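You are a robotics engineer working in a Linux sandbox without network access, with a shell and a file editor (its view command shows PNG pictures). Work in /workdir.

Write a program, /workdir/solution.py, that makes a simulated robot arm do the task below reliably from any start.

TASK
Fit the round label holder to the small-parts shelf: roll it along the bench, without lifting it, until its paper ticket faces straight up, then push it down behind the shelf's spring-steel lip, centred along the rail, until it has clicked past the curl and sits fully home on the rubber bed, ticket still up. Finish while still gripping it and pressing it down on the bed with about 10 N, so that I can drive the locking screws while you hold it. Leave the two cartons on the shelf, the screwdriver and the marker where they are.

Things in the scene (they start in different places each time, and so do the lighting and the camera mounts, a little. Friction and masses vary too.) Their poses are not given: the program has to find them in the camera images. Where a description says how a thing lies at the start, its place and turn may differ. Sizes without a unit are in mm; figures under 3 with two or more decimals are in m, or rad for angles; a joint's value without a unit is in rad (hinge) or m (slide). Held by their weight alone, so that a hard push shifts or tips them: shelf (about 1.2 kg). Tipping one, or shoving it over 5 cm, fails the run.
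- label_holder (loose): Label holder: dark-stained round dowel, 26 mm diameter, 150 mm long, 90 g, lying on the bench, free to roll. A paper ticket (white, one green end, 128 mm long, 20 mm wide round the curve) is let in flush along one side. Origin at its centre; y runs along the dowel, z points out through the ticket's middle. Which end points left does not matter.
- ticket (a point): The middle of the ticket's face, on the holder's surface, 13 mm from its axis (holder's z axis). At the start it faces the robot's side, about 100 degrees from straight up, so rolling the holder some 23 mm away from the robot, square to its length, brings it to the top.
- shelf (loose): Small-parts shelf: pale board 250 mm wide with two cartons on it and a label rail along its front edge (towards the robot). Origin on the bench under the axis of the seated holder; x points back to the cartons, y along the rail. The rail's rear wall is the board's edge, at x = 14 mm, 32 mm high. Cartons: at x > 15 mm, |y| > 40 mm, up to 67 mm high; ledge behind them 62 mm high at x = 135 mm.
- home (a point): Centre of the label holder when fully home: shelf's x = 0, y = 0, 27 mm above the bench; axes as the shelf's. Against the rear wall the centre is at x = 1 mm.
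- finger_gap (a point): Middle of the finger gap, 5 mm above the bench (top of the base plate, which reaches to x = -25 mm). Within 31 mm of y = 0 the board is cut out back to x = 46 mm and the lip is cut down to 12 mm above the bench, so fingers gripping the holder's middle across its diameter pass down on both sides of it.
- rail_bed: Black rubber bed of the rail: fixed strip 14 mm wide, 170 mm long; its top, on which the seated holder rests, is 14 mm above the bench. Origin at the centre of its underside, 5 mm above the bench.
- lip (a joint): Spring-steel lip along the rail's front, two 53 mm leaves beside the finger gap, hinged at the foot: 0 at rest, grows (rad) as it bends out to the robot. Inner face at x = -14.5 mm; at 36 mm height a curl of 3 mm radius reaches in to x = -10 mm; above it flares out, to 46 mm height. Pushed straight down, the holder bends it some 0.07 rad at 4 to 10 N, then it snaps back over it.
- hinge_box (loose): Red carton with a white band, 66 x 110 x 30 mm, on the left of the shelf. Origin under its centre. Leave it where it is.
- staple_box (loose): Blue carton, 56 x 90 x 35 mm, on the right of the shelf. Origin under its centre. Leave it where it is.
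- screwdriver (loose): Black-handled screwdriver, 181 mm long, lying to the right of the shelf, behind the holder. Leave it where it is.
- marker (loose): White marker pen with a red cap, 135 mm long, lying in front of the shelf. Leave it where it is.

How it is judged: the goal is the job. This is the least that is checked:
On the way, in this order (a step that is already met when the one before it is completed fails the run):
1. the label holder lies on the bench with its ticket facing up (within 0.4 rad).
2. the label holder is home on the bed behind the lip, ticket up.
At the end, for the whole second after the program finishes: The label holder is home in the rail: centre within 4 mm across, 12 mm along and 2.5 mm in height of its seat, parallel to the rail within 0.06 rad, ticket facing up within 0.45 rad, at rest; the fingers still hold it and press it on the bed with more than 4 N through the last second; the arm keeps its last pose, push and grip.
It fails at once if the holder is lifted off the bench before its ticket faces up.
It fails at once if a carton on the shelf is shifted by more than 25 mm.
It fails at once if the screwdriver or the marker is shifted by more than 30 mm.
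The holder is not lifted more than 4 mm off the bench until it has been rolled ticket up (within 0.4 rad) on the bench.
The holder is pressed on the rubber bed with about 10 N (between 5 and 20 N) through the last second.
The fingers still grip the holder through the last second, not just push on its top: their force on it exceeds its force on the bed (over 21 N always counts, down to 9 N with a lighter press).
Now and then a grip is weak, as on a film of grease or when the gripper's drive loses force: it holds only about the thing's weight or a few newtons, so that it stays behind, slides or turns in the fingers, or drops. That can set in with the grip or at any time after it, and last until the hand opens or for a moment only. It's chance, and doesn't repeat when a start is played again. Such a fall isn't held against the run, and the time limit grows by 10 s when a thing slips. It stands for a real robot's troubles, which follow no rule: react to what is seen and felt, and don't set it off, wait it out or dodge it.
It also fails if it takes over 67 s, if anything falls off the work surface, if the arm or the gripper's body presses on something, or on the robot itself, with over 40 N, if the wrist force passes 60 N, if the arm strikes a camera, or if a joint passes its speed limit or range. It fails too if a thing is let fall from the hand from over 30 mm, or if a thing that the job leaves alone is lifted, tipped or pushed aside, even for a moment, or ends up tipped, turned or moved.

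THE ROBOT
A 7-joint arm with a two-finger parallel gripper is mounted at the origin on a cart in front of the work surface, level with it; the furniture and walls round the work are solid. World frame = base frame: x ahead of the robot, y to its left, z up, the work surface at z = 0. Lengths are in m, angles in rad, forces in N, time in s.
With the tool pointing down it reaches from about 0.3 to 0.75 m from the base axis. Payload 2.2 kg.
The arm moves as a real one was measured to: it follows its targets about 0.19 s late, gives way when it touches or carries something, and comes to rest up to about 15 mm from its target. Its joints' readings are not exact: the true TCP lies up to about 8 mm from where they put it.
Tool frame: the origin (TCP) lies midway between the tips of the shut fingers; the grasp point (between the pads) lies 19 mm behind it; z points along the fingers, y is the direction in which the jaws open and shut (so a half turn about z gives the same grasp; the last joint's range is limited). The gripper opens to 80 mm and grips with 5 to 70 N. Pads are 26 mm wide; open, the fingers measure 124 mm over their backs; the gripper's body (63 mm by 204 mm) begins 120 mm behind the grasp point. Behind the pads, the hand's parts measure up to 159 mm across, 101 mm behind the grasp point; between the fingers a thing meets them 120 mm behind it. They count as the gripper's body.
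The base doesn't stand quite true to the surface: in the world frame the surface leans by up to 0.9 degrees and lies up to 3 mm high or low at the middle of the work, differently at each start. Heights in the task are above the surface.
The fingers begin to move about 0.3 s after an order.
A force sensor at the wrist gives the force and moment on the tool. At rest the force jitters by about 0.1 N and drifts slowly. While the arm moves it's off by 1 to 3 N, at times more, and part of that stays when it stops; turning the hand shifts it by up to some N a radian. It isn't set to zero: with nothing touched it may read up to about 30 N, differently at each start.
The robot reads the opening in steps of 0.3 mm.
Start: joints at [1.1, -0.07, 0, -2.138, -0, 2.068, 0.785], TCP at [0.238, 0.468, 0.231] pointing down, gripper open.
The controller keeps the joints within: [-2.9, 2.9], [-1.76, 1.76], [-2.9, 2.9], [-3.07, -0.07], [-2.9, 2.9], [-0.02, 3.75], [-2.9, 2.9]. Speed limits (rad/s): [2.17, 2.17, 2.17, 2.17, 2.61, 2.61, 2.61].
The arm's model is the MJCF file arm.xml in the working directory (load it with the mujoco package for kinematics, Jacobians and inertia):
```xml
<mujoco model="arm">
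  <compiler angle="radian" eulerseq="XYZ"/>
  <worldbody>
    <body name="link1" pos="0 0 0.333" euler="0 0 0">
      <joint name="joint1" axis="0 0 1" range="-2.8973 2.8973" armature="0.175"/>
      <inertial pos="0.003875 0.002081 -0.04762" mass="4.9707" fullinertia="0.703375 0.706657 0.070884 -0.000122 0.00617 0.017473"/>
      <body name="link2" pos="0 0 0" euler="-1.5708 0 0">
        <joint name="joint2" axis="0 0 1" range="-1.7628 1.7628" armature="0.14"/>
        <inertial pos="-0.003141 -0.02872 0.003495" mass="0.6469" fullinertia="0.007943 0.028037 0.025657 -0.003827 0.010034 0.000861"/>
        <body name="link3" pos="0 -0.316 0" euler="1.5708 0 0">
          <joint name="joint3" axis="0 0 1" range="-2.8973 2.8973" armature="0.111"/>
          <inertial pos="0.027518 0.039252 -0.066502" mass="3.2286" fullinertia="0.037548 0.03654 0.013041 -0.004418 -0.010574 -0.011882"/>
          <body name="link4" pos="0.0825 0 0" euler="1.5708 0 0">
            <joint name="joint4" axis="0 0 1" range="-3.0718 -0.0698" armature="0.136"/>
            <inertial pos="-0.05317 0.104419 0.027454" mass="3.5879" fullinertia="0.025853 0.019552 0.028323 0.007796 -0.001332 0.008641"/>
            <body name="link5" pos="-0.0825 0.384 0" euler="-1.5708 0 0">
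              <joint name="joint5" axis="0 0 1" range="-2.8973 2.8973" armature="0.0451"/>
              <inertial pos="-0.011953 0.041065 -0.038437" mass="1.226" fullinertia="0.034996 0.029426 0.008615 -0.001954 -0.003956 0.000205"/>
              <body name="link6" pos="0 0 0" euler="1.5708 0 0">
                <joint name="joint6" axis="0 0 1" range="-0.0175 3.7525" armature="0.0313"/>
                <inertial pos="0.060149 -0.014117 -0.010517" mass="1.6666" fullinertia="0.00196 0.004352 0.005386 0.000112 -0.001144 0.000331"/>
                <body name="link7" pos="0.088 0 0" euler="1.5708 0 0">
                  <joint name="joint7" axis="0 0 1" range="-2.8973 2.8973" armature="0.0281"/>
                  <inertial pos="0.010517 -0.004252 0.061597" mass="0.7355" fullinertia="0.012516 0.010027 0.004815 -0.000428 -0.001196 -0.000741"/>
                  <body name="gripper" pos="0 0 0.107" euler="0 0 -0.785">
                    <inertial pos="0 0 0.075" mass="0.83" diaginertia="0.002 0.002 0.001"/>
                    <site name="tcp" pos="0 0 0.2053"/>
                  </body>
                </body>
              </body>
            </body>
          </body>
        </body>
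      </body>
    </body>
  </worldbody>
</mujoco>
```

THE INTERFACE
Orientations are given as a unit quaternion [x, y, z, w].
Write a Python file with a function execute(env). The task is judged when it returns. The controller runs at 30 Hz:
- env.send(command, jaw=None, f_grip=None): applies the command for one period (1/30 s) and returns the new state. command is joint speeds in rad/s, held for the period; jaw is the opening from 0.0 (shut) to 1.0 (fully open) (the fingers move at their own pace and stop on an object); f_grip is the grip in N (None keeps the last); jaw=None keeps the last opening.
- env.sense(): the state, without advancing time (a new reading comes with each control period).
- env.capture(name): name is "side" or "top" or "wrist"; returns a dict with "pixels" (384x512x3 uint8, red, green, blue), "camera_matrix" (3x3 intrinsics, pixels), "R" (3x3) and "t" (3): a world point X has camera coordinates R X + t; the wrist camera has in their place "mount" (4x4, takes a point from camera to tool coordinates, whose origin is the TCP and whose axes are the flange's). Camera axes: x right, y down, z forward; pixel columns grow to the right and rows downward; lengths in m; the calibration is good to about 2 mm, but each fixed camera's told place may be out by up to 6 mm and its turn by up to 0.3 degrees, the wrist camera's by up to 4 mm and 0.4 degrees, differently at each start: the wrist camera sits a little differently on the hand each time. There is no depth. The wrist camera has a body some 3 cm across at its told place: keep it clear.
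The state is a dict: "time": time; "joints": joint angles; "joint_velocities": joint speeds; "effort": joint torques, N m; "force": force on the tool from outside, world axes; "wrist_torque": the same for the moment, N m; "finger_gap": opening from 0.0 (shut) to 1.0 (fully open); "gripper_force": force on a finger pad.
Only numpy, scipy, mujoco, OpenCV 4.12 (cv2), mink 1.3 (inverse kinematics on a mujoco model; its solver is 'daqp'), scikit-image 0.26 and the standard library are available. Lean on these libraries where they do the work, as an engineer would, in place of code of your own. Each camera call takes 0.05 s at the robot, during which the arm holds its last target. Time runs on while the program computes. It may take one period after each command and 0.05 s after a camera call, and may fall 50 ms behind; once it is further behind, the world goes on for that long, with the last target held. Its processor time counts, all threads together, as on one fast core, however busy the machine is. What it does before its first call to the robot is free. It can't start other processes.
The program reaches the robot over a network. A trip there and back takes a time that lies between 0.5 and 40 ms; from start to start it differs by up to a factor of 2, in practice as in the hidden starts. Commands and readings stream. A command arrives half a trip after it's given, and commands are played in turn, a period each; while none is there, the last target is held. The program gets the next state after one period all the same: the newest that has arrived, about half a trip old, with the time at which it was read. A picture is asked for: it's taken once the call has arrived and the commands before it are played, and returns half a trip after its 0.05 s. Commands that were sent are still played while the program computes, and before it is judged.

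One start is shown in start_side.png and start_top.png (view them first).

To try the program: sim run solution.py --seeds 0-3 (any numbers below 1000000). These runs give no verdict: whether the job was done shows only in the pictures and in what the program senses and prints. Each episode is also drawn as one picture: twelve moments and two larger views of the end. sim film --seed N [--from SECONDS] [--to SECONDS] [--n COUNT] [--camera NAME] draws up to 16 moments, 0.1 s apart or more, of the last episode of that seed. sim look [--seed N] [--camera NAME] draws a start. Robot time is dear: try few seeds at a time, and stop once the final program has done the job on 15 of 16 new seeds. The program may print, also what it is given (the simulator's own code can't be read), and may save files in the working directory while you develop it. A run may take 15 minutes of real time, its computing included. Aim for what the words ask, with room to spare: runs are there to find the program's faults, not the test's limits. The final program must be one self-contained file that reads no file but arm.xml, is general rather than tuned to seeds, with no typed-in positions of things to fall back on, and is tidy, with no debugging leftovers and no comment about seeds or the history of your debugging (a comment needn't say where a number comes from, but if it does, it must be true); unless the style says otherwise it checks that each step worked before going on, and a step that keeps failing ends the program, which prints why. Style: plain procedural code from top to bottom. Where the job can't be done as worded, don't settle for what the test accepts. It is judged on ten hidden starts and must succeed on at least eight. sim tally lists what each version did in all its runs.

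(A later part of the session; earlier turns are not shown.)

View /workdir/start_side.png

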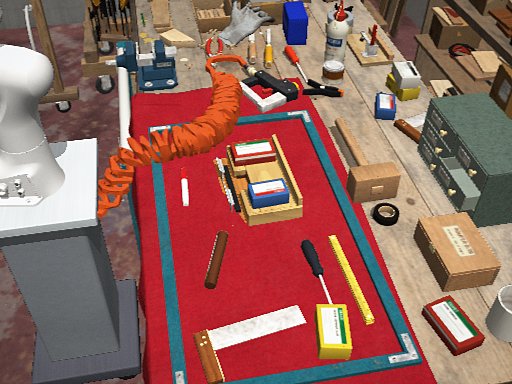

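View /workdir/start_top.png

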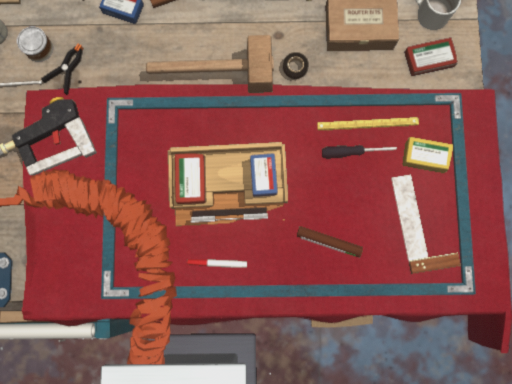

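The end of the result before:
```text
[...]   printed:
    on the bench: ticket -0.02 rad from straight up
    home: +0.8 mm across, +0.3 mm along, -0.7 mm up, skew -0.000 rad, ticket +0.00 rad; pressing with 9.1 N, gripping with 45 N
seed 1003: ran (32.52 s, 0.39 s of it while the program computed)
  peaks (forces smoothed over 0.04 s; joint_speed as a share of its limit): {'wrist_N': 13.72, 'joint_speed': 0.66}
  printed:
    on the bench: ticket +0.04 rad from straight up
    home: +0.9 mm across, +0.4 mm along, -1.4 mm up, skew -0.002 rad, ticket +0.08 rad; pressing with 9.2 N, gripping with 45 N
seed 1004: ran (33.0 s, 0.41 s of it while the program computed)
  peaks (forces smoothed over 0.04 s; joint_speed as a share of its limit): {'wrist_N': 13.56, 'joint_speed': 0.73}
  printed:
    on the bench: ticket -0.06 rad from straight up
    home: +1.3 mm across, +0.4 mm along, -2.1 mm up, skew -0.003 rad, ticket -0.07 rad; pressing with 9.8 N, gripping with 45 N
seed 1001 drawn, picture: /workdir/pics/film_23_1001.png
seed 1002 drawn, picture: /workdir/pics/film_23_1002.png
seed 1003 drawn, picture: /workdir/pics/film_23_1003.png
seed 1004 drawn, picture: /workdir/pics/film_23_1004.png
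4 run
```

```bash
cd /workdir; cat > ends.py <<'E'
import sys,glob,cv2,numpy as np
ims=[]
for s in range(int(sys.argv[1]),int(sys.argv[2])+1):
    im=cv2.imread(sorted(glob.glob(f'pics/film_*_{s}.png'))[-1])[675:];im=cv2.resize(im,None,fx=.8,fy=.8,interpolation=cv2.INTER_AREA);cv2.putText(im,str(s),(5,40),0,.8,(255,255,255),2);ims.append(im)
cv2.imwrite('v.png',np.vstack([np.hstack(ims[i:i+2]) for i in range(0,len(ims),2)]))
E
python ends.py 1001 1004
```

View /workdir/v.png

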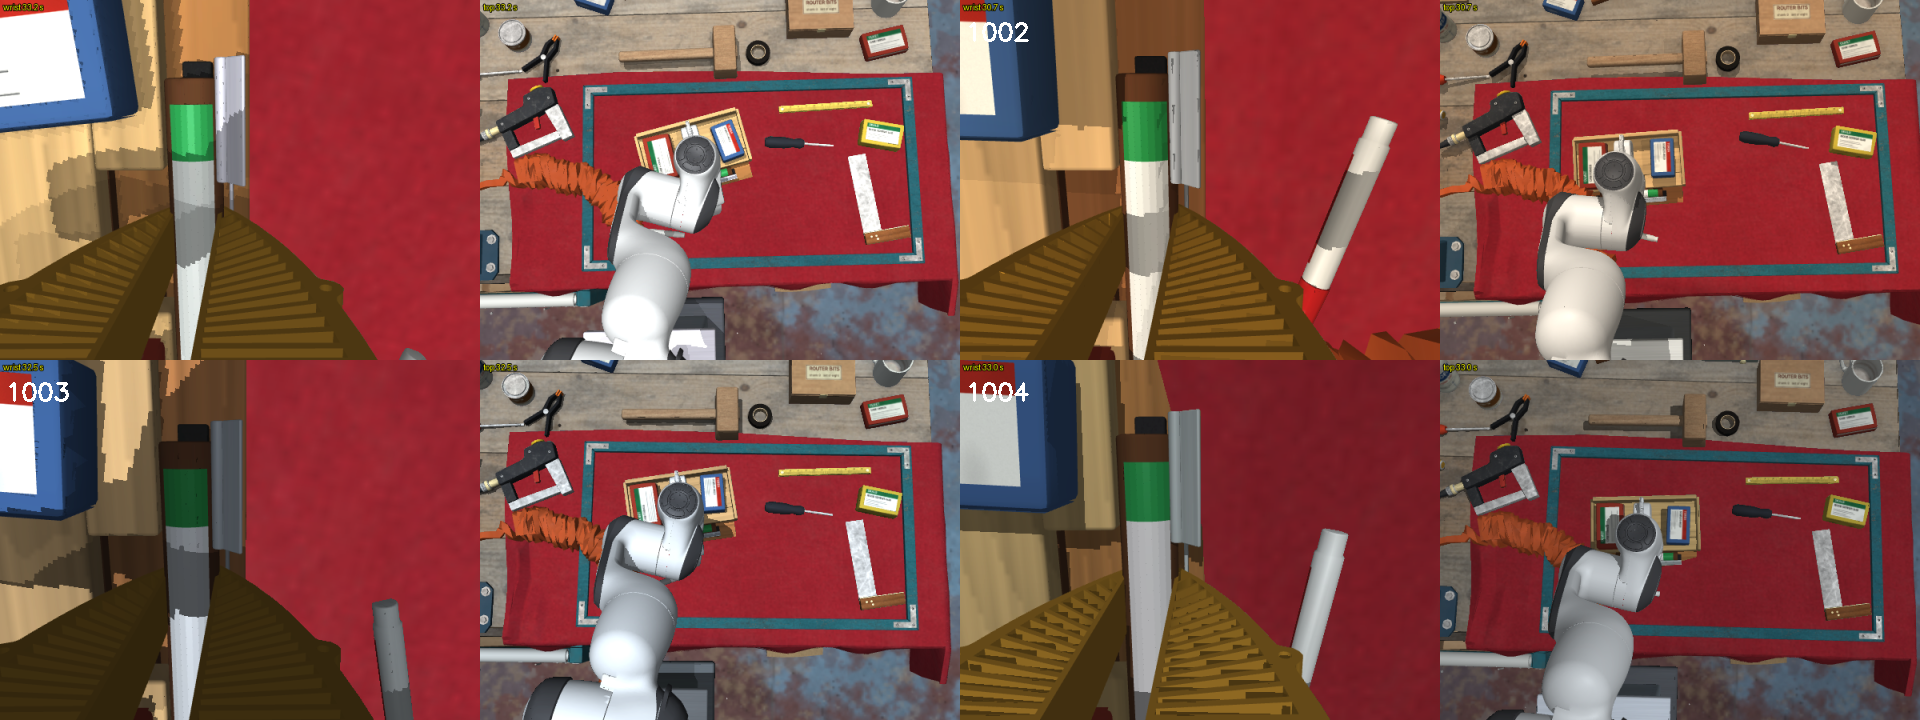

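```bash
cd /workdir; sim run solution.py --seeds 1005-1010; python ends.py 1005 1010
```

View /workdir/v.png

```text
seed 1005: ran (30.69 s, 0.27 s of it while the program computed)
  peaks (forces smoothed over 0.04 s; joint_speed as a share of its limit): {'wrist_N': 13.7, 'joint_speed': 0.73}
  printed:
    on the bench: ticket -0.04 rad from straight up
    home: +1.2 mm across, +0.5 mm along, -0.5 mm up, skew -0.001 rad, ticket -0.03 rad; pressing with 9.1 N, gripping with 45 N
seed 1006: ran (33.41 s, 0.25 s of it while the program computed)
  peaks (forces smoothed over 0.04 s; joint_speed as a share of its limit): {'wrist_N': 12.98, 'joint_speed': 0.73}
  printed:
    on the bench: ticket +0.05 rad from straight up
    home: +0.8 mm across, +0.4 mm along, -0.8 mm up, skew -0.001 rad, ticket +0.04 rad; pressing with 10.0 N, gripping with 45 N
seed 1007: ran (32.38 s, 0.33 s of it while the program computed)
  peaks (forces smoothed over 0.04 s; joint_speed as a share of its limit): {'wrist_N': 13.74, 'joint_speed': 0.73}
  printed:
    on the bench: ticket +0.02 rad from straight up
    home: +0.6 mm across, +0.7 mm along, +0.2 mm up, skew -0.000 rad, ticket +0.00 rad; pressing with 9.7 N, gripping with 45 N
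seed 1008: ran (32.12 s, 0.33 s of it while the program computed)
  peaks (forces smoothed over 0.04 s; joint_speed as a share of its limit): {'wrist_N': 14.5, 'joint_speed': 0.73}
  printed:
    on the bench: ticket -0.08 rad from straight up
    home: +0.9 mm across, +0.5 mm along, -1.1 mm up, skew -0.001 rad, ticket -0.04 rad; pressing with 9.7 N, gripping with 45 N
seed 1009: ran (31.12 s, 0.36 s of it while the program computed)
  peaks (forces smoothed over 0.04 s; joint_speed as a share of its limit): {'wrist_N': 13.98, 'joint_speed': 0.73}
  printed:
    on the bench: ticket -0.03 rad from straight up
    home: +0.9 mm across, -0.0 mm along, -1.8 mm up, skew -0.003 rad, ticket -0.01 rad; pressing with 9.5 N, gripping with 45 N
seed 1010: ran (31.88 s, 0.39 s of it while the program computed)
  peaks (forces smoothed over 0.04 s; joint_speed as a share of its limit): {'wrist_N': 12.85, 'joint_speed': 0.73}
  printed:
    on the bench: ticket -0.06 rad from straight up
    home: +1.5 mm across, +0.7 mm along, -0.8 mm up, skew -0.001 rad, ticket -0.03 rad; pressing with 9.4 N, gripping with 45 N
seed 1005 drawn, picture: /workdir/pics/film_29_1005.png
seed 1006 drawn, picture: /workdir/pics/film_29_1006.png
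seed 1007 drawn, picture: /workdir/pics/film_29_1007.png
seed 1008 drawn, picture: /workdir/pics/film_29_1008.png
seed 1009 drawn, picture: /workdir/pics/film_29_1009.png
seed 1010 drawn, picture: /workdir/pics/film_29_1010.png
6 run
```

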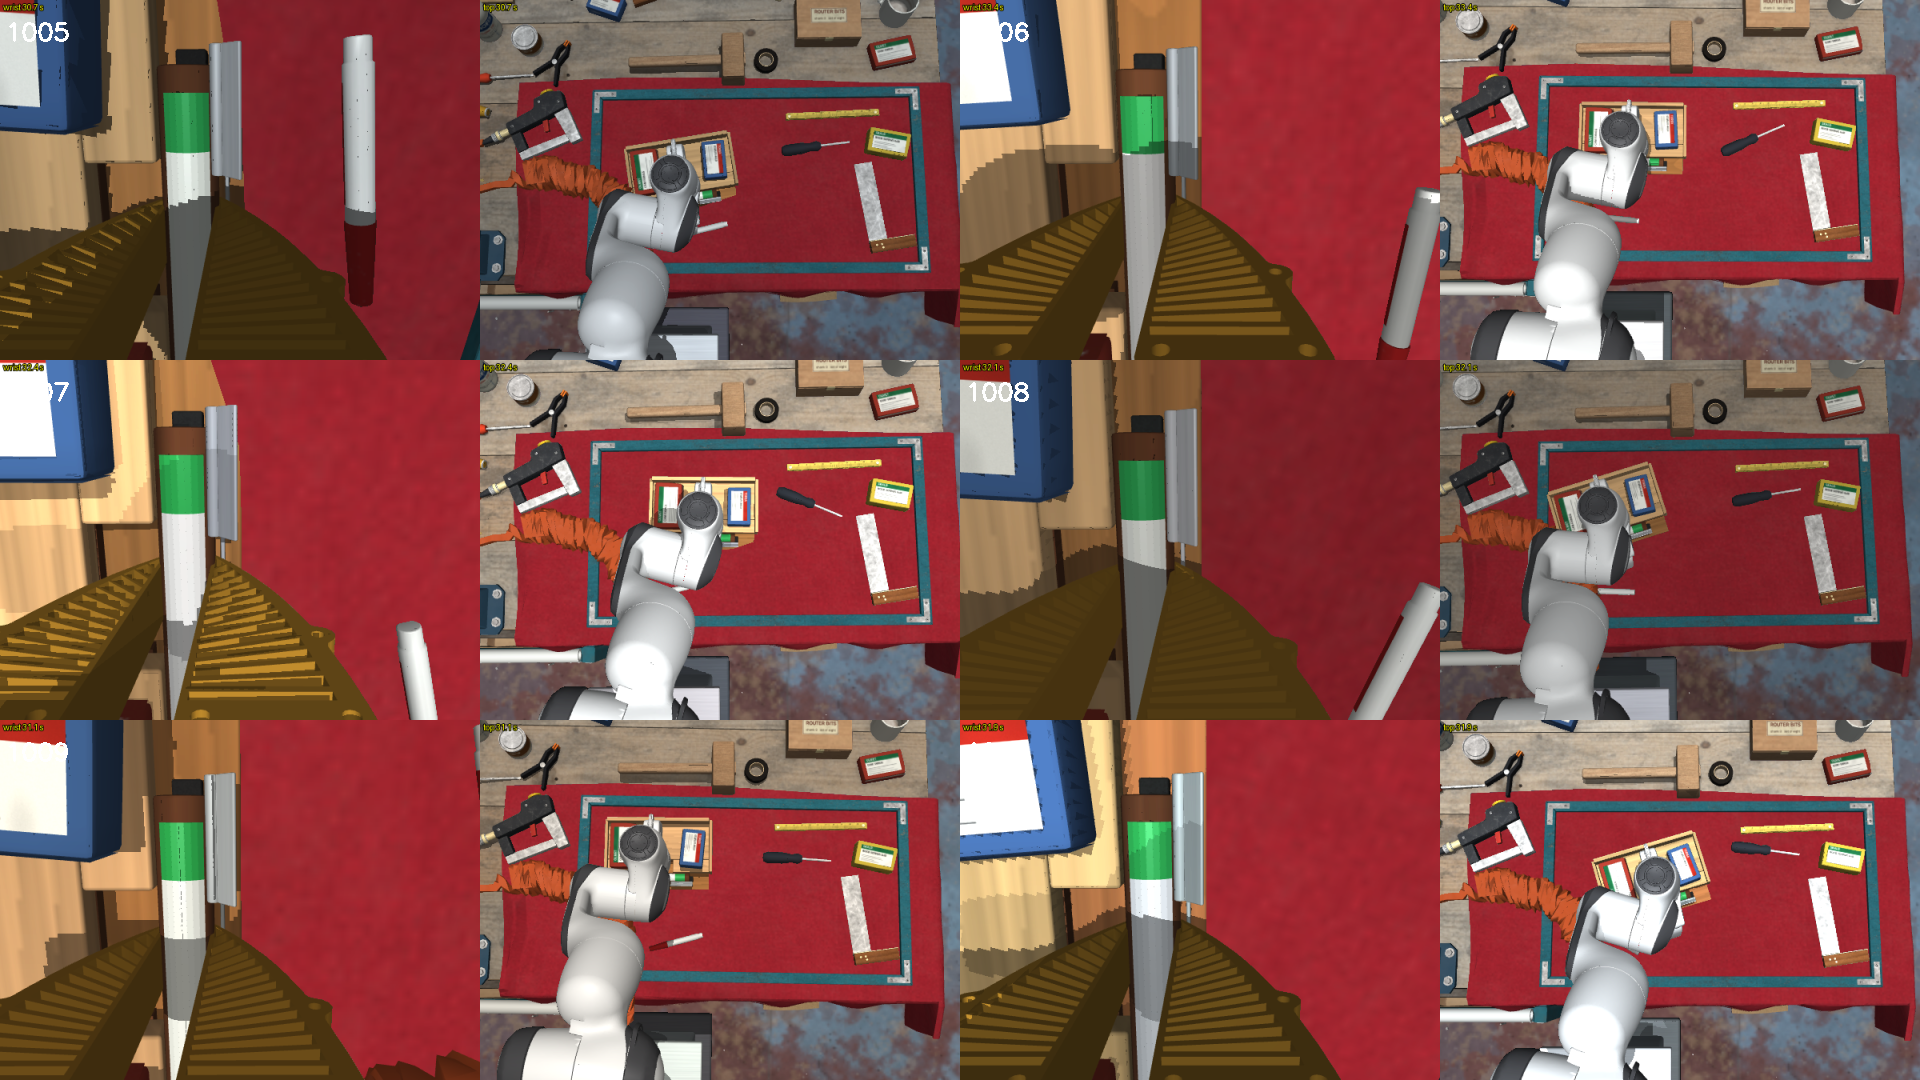

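```bash
cd /workdir; sim run solution.py --seeds 1011-1016; python ends.py 1011 1016; sim tally; python - <<'E'
import glob,cv2,numpy as np
ims=[]
for s in range(1001,1017):
    im=cv2.imread(sorted(glob.glob(f'pics/film_*_{s}.png'))[-1]);a=im[55:175,95:215];b=im[505:625,995:1115]
    p=cv2.resize(np.hstack([a,b]),None,fx=2,fy=2,interpolation=cv2.INTER_CUBIC);cv2.putText(p,str(s),(5,230),0,.6,(255,255,255),2);ims.append(p)
cv2.imwrite('v2.png',np.vstack([np.hstack(ims[i:i+4]) for i in range(0,16,4)]))
E
```

View /workdir/v.png

View /workdir/v2.png

```text
seed 1011: ran (32.97 s, 0.32 s of it while the program computed)
  peaks (forces smoothed over 0.04 s; joint_speed as a share of its limit): {'wrist_N': 13.44, 'joint_speed': 0.73}
  printed:
    on the bench: ticket -0.02 rad from straight up
    home: +1.0 mm across, +0.3 mm along, -2.3 mm up, skew -0.000 rad, ticket -0.04 rad; pressing with 9.0 N, gripping with 45 N
seed 1012: ran (31.68 s, 0.28 s of it while the program computed)
  peaks (forces smoothed over 0.04 s; joint_speed as a share of its limit): {'wrist_N': 12.91, 'joint_speed': 0.73}
  printed:
    on the bench: ticket -0.04 rad from straight up
    home: +1.3 mm across, +0.3 mm along, +0.6 mm up, skew +0.001 rad, ticket -0.02 rad; pressing with 11.0 N, gripping with 45 N
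seed 1013: ran (30.89 s, 0.3 s of it while the program computed)
  peaks (forces smoothed over 0.04 s; joint_speed as a share of its limit): {'wrist_N': 12.75, 'joint_speed': 0.73}
  printed:
    on the bench: ticket +0.01 rad from straight up
    home: +1.4 mm across, +0.5 mm along, -1.2 mm up, skew -0.001 rad, ticket -0.01 rad; pressing with 9.3 N, gripping with 45 N
seed 1014: ran (30.91 s, 0.24 s of it while the program computed)
  peaks (forces smoothed over 0.04 s; joint_speed as a share of its limit): {'wrist_N': 13.16, 'joint_speed': 0.6}
  printed:
    on the bench: ticket +0.10 rad from straight up
    home: +1.1 mm across, +0.3 mm along, +1.1 mm up, skew -0.001 rad, ticket +0.08 rad; pressing with 9.3 N, gripping with 45 N
seed 1015: ran (57.86 s, 0.46 s of it while the program computed)
  peaks (forces smoothed over 0.04 s; joint_speed as a share of its limit): {'wrist_N': 14.23, 'joint_speed': 0.73}
  printed:
    on the bench: ticket -0.05 rad from straight up
    at 27.7 s: the holder sits badly in the fingers (roll +0.02 rad, tilt -0.17 rad, -2 mm along, 4 mm deep)
    at 38.3 s: the holder sits badly in the fingers (roll -0.02 rad, tilt -0.23 rad, -3 mm along, 0 mm deep)
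    home: -1.3 mm across, +1.1 mm along, -1.5 mm up, skew -0.004 rad, ticket +0.18 rad; pressing with 10.0 N, gripping with 45 N
seed 1016: ran (31.43 s, 0.25 s of it while the program computed)
  peaks (forces smoothed over 0.04 s; joint_speed as a share of its limit): {'wrist_N': 13.6, 'joint_speed': 0.74}
  printed:
    on the bench: ticket -0.06 rad from straight up
    home: +0.9 mm across, +0.3 mm along, -2.3 mm up, skew -0.003 rad, ticket -0.04 rad; pressing with 9.6 N, gripping with 45 N
seed 1011 drawn, picture: /workdir/pics/film_35_1011.png
seed 1012 drawn, picture: /workdir/pics/film_35_1012.png
seed 1013 drawn, picture: /workdir/pics/film_35_1013.png
seed 1014 drawn, picture: /workdir/pics/film_35_1014.png
seed 1015 drawn, picture: /workdir/pics/film_35_1015.png
seed 1016 drawn, picture: /workdir/pics/film_35_1016.png
6 run
versions 1-1: 2 runs
version 2, probe1.py: 1 runs, on seeds 0; peak wrist force 1 N, highest fall 0 mm, largest shift of a thing to be left alone 0 mm
version 3, probe2.py: 1 runs, on seeds 0; peak wrist force 1 N, highest fall 0 mm, largest shift of a thing to be left alone 0 mm
version 4, dev.py: 1 runs, on seeds 0; peak wrist force 13 N, highest fall 0 mm, largest shift of a thing to be left alone 0 mm
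version 5, dev.py: 1 runs, on seeds 0; peak wrist force 13 N, highest fall 0 mm, largest shift of a thing to be left alone 0 mm
version 6, dev.py: 1 runs, on seeds 0; peak wrist force 4 N, highest fall 0 mm, largest shift of a thing to be left alone 0 mm
version 7, dev.py: 1 runs, on seeds 0; peak wrist force 12 N, highest fall 0 mm, largest shift of a thing to be left alone 0 mm
version 8, dev.py: 4 runs, on seeds 1,11,15,24; peak wrist force 14 N, highest fall 0 mm, largest shift of a thing to be left alone 1 mm
version 9, f_lift.py: 1 runs, on seeds 2; peak wrist force 11 N, highest fall 25 mm, largest shift of a thing to be left alone 0 mm
version 10, f_carry.py: 2 runs, on seeds 3; peak wrist force 31 N, highest fall 57 mm, largest shift of a thing to be left alone 10 mm
version 11, f_press.py: 2 runs, on seeds 4; peak wrist force 12 N, highest fall 0 mm, largest shift of a thing to be left alone 0 mm
version 12, f_lip.py: 2 runs, on seeds 5; peak wrist force 12 N, highest fall 11 mm, largest shift of a thing to be left alone 0 mm
version 13, solution.py as it stands: 16 runs, on seeds 1001-1016; peak wrist force 14 N, highest fall 0 mm, largest shift of a thing to be left alone 2 mm
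```

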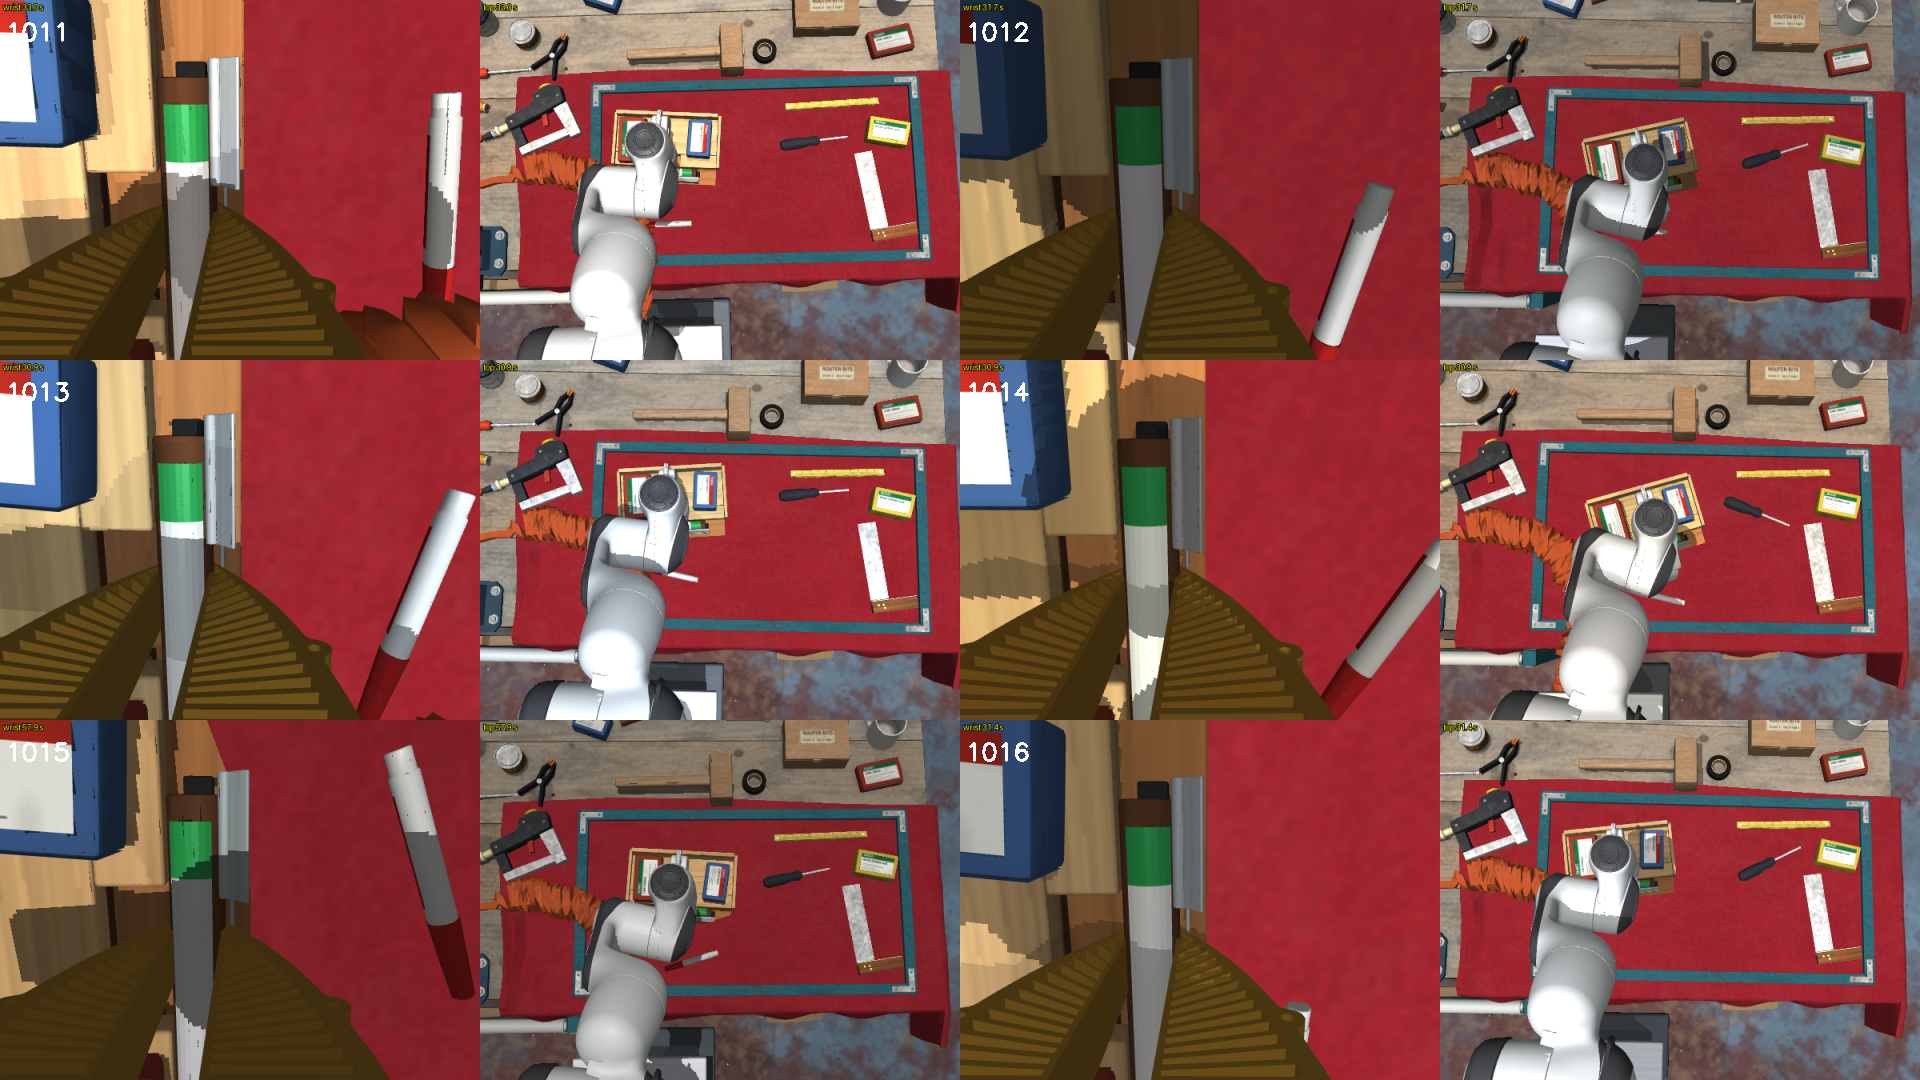

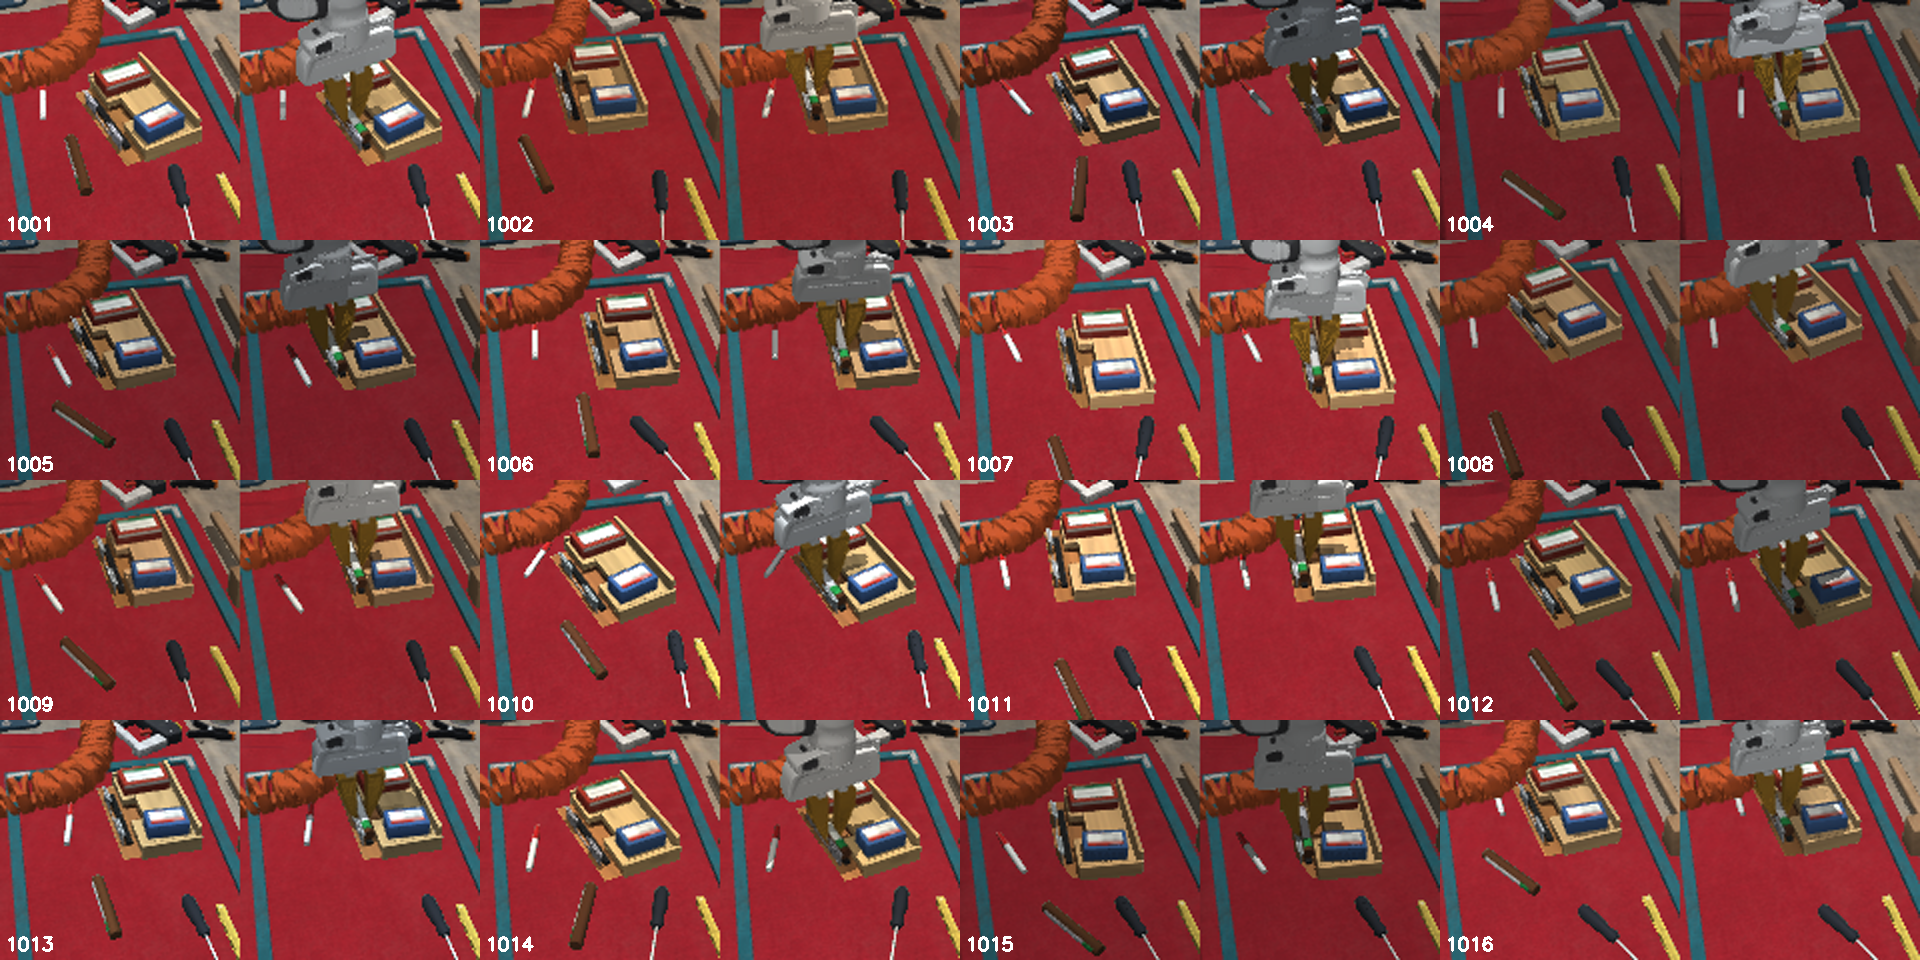

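```bash
cd /workdir; f=$(sim film --seed 1015 --from 21 --to 43.5 --n 16 --camera wrist | grep -o '/workdir[^ ]*png'); cp $f v.png; mkdir -p dev; mv probe*.py v[0-9].py t[0-9].py f_*.py faults.py dev.py draw.py show*.py model.py fit2.py ends.py sol_a.py data dev/; ls; grep -n -i "seed\|debug\|open(\|pickle" solution.py; sim tally | tail -1
```

View /workdir/v.png

```text
arm.xml
dev
pics
solution.py
start_side.png
start_top.png
v.png
v2.png
version 13, solution.py as it stands: 16 runs, on seeds 1001-1016; peak wrist force 14 N, highest fall 0 mm, largest shift of a thing to be left alone 2 mm
```

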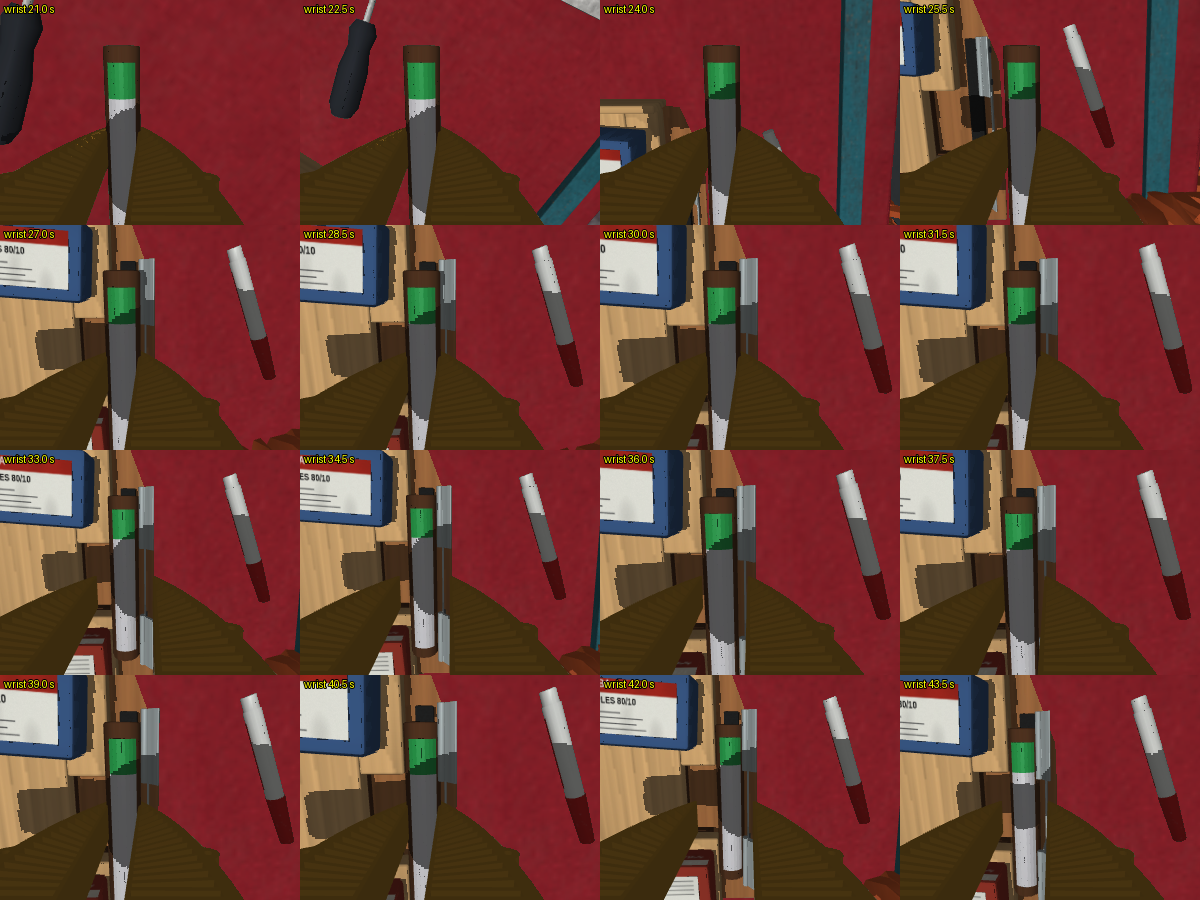

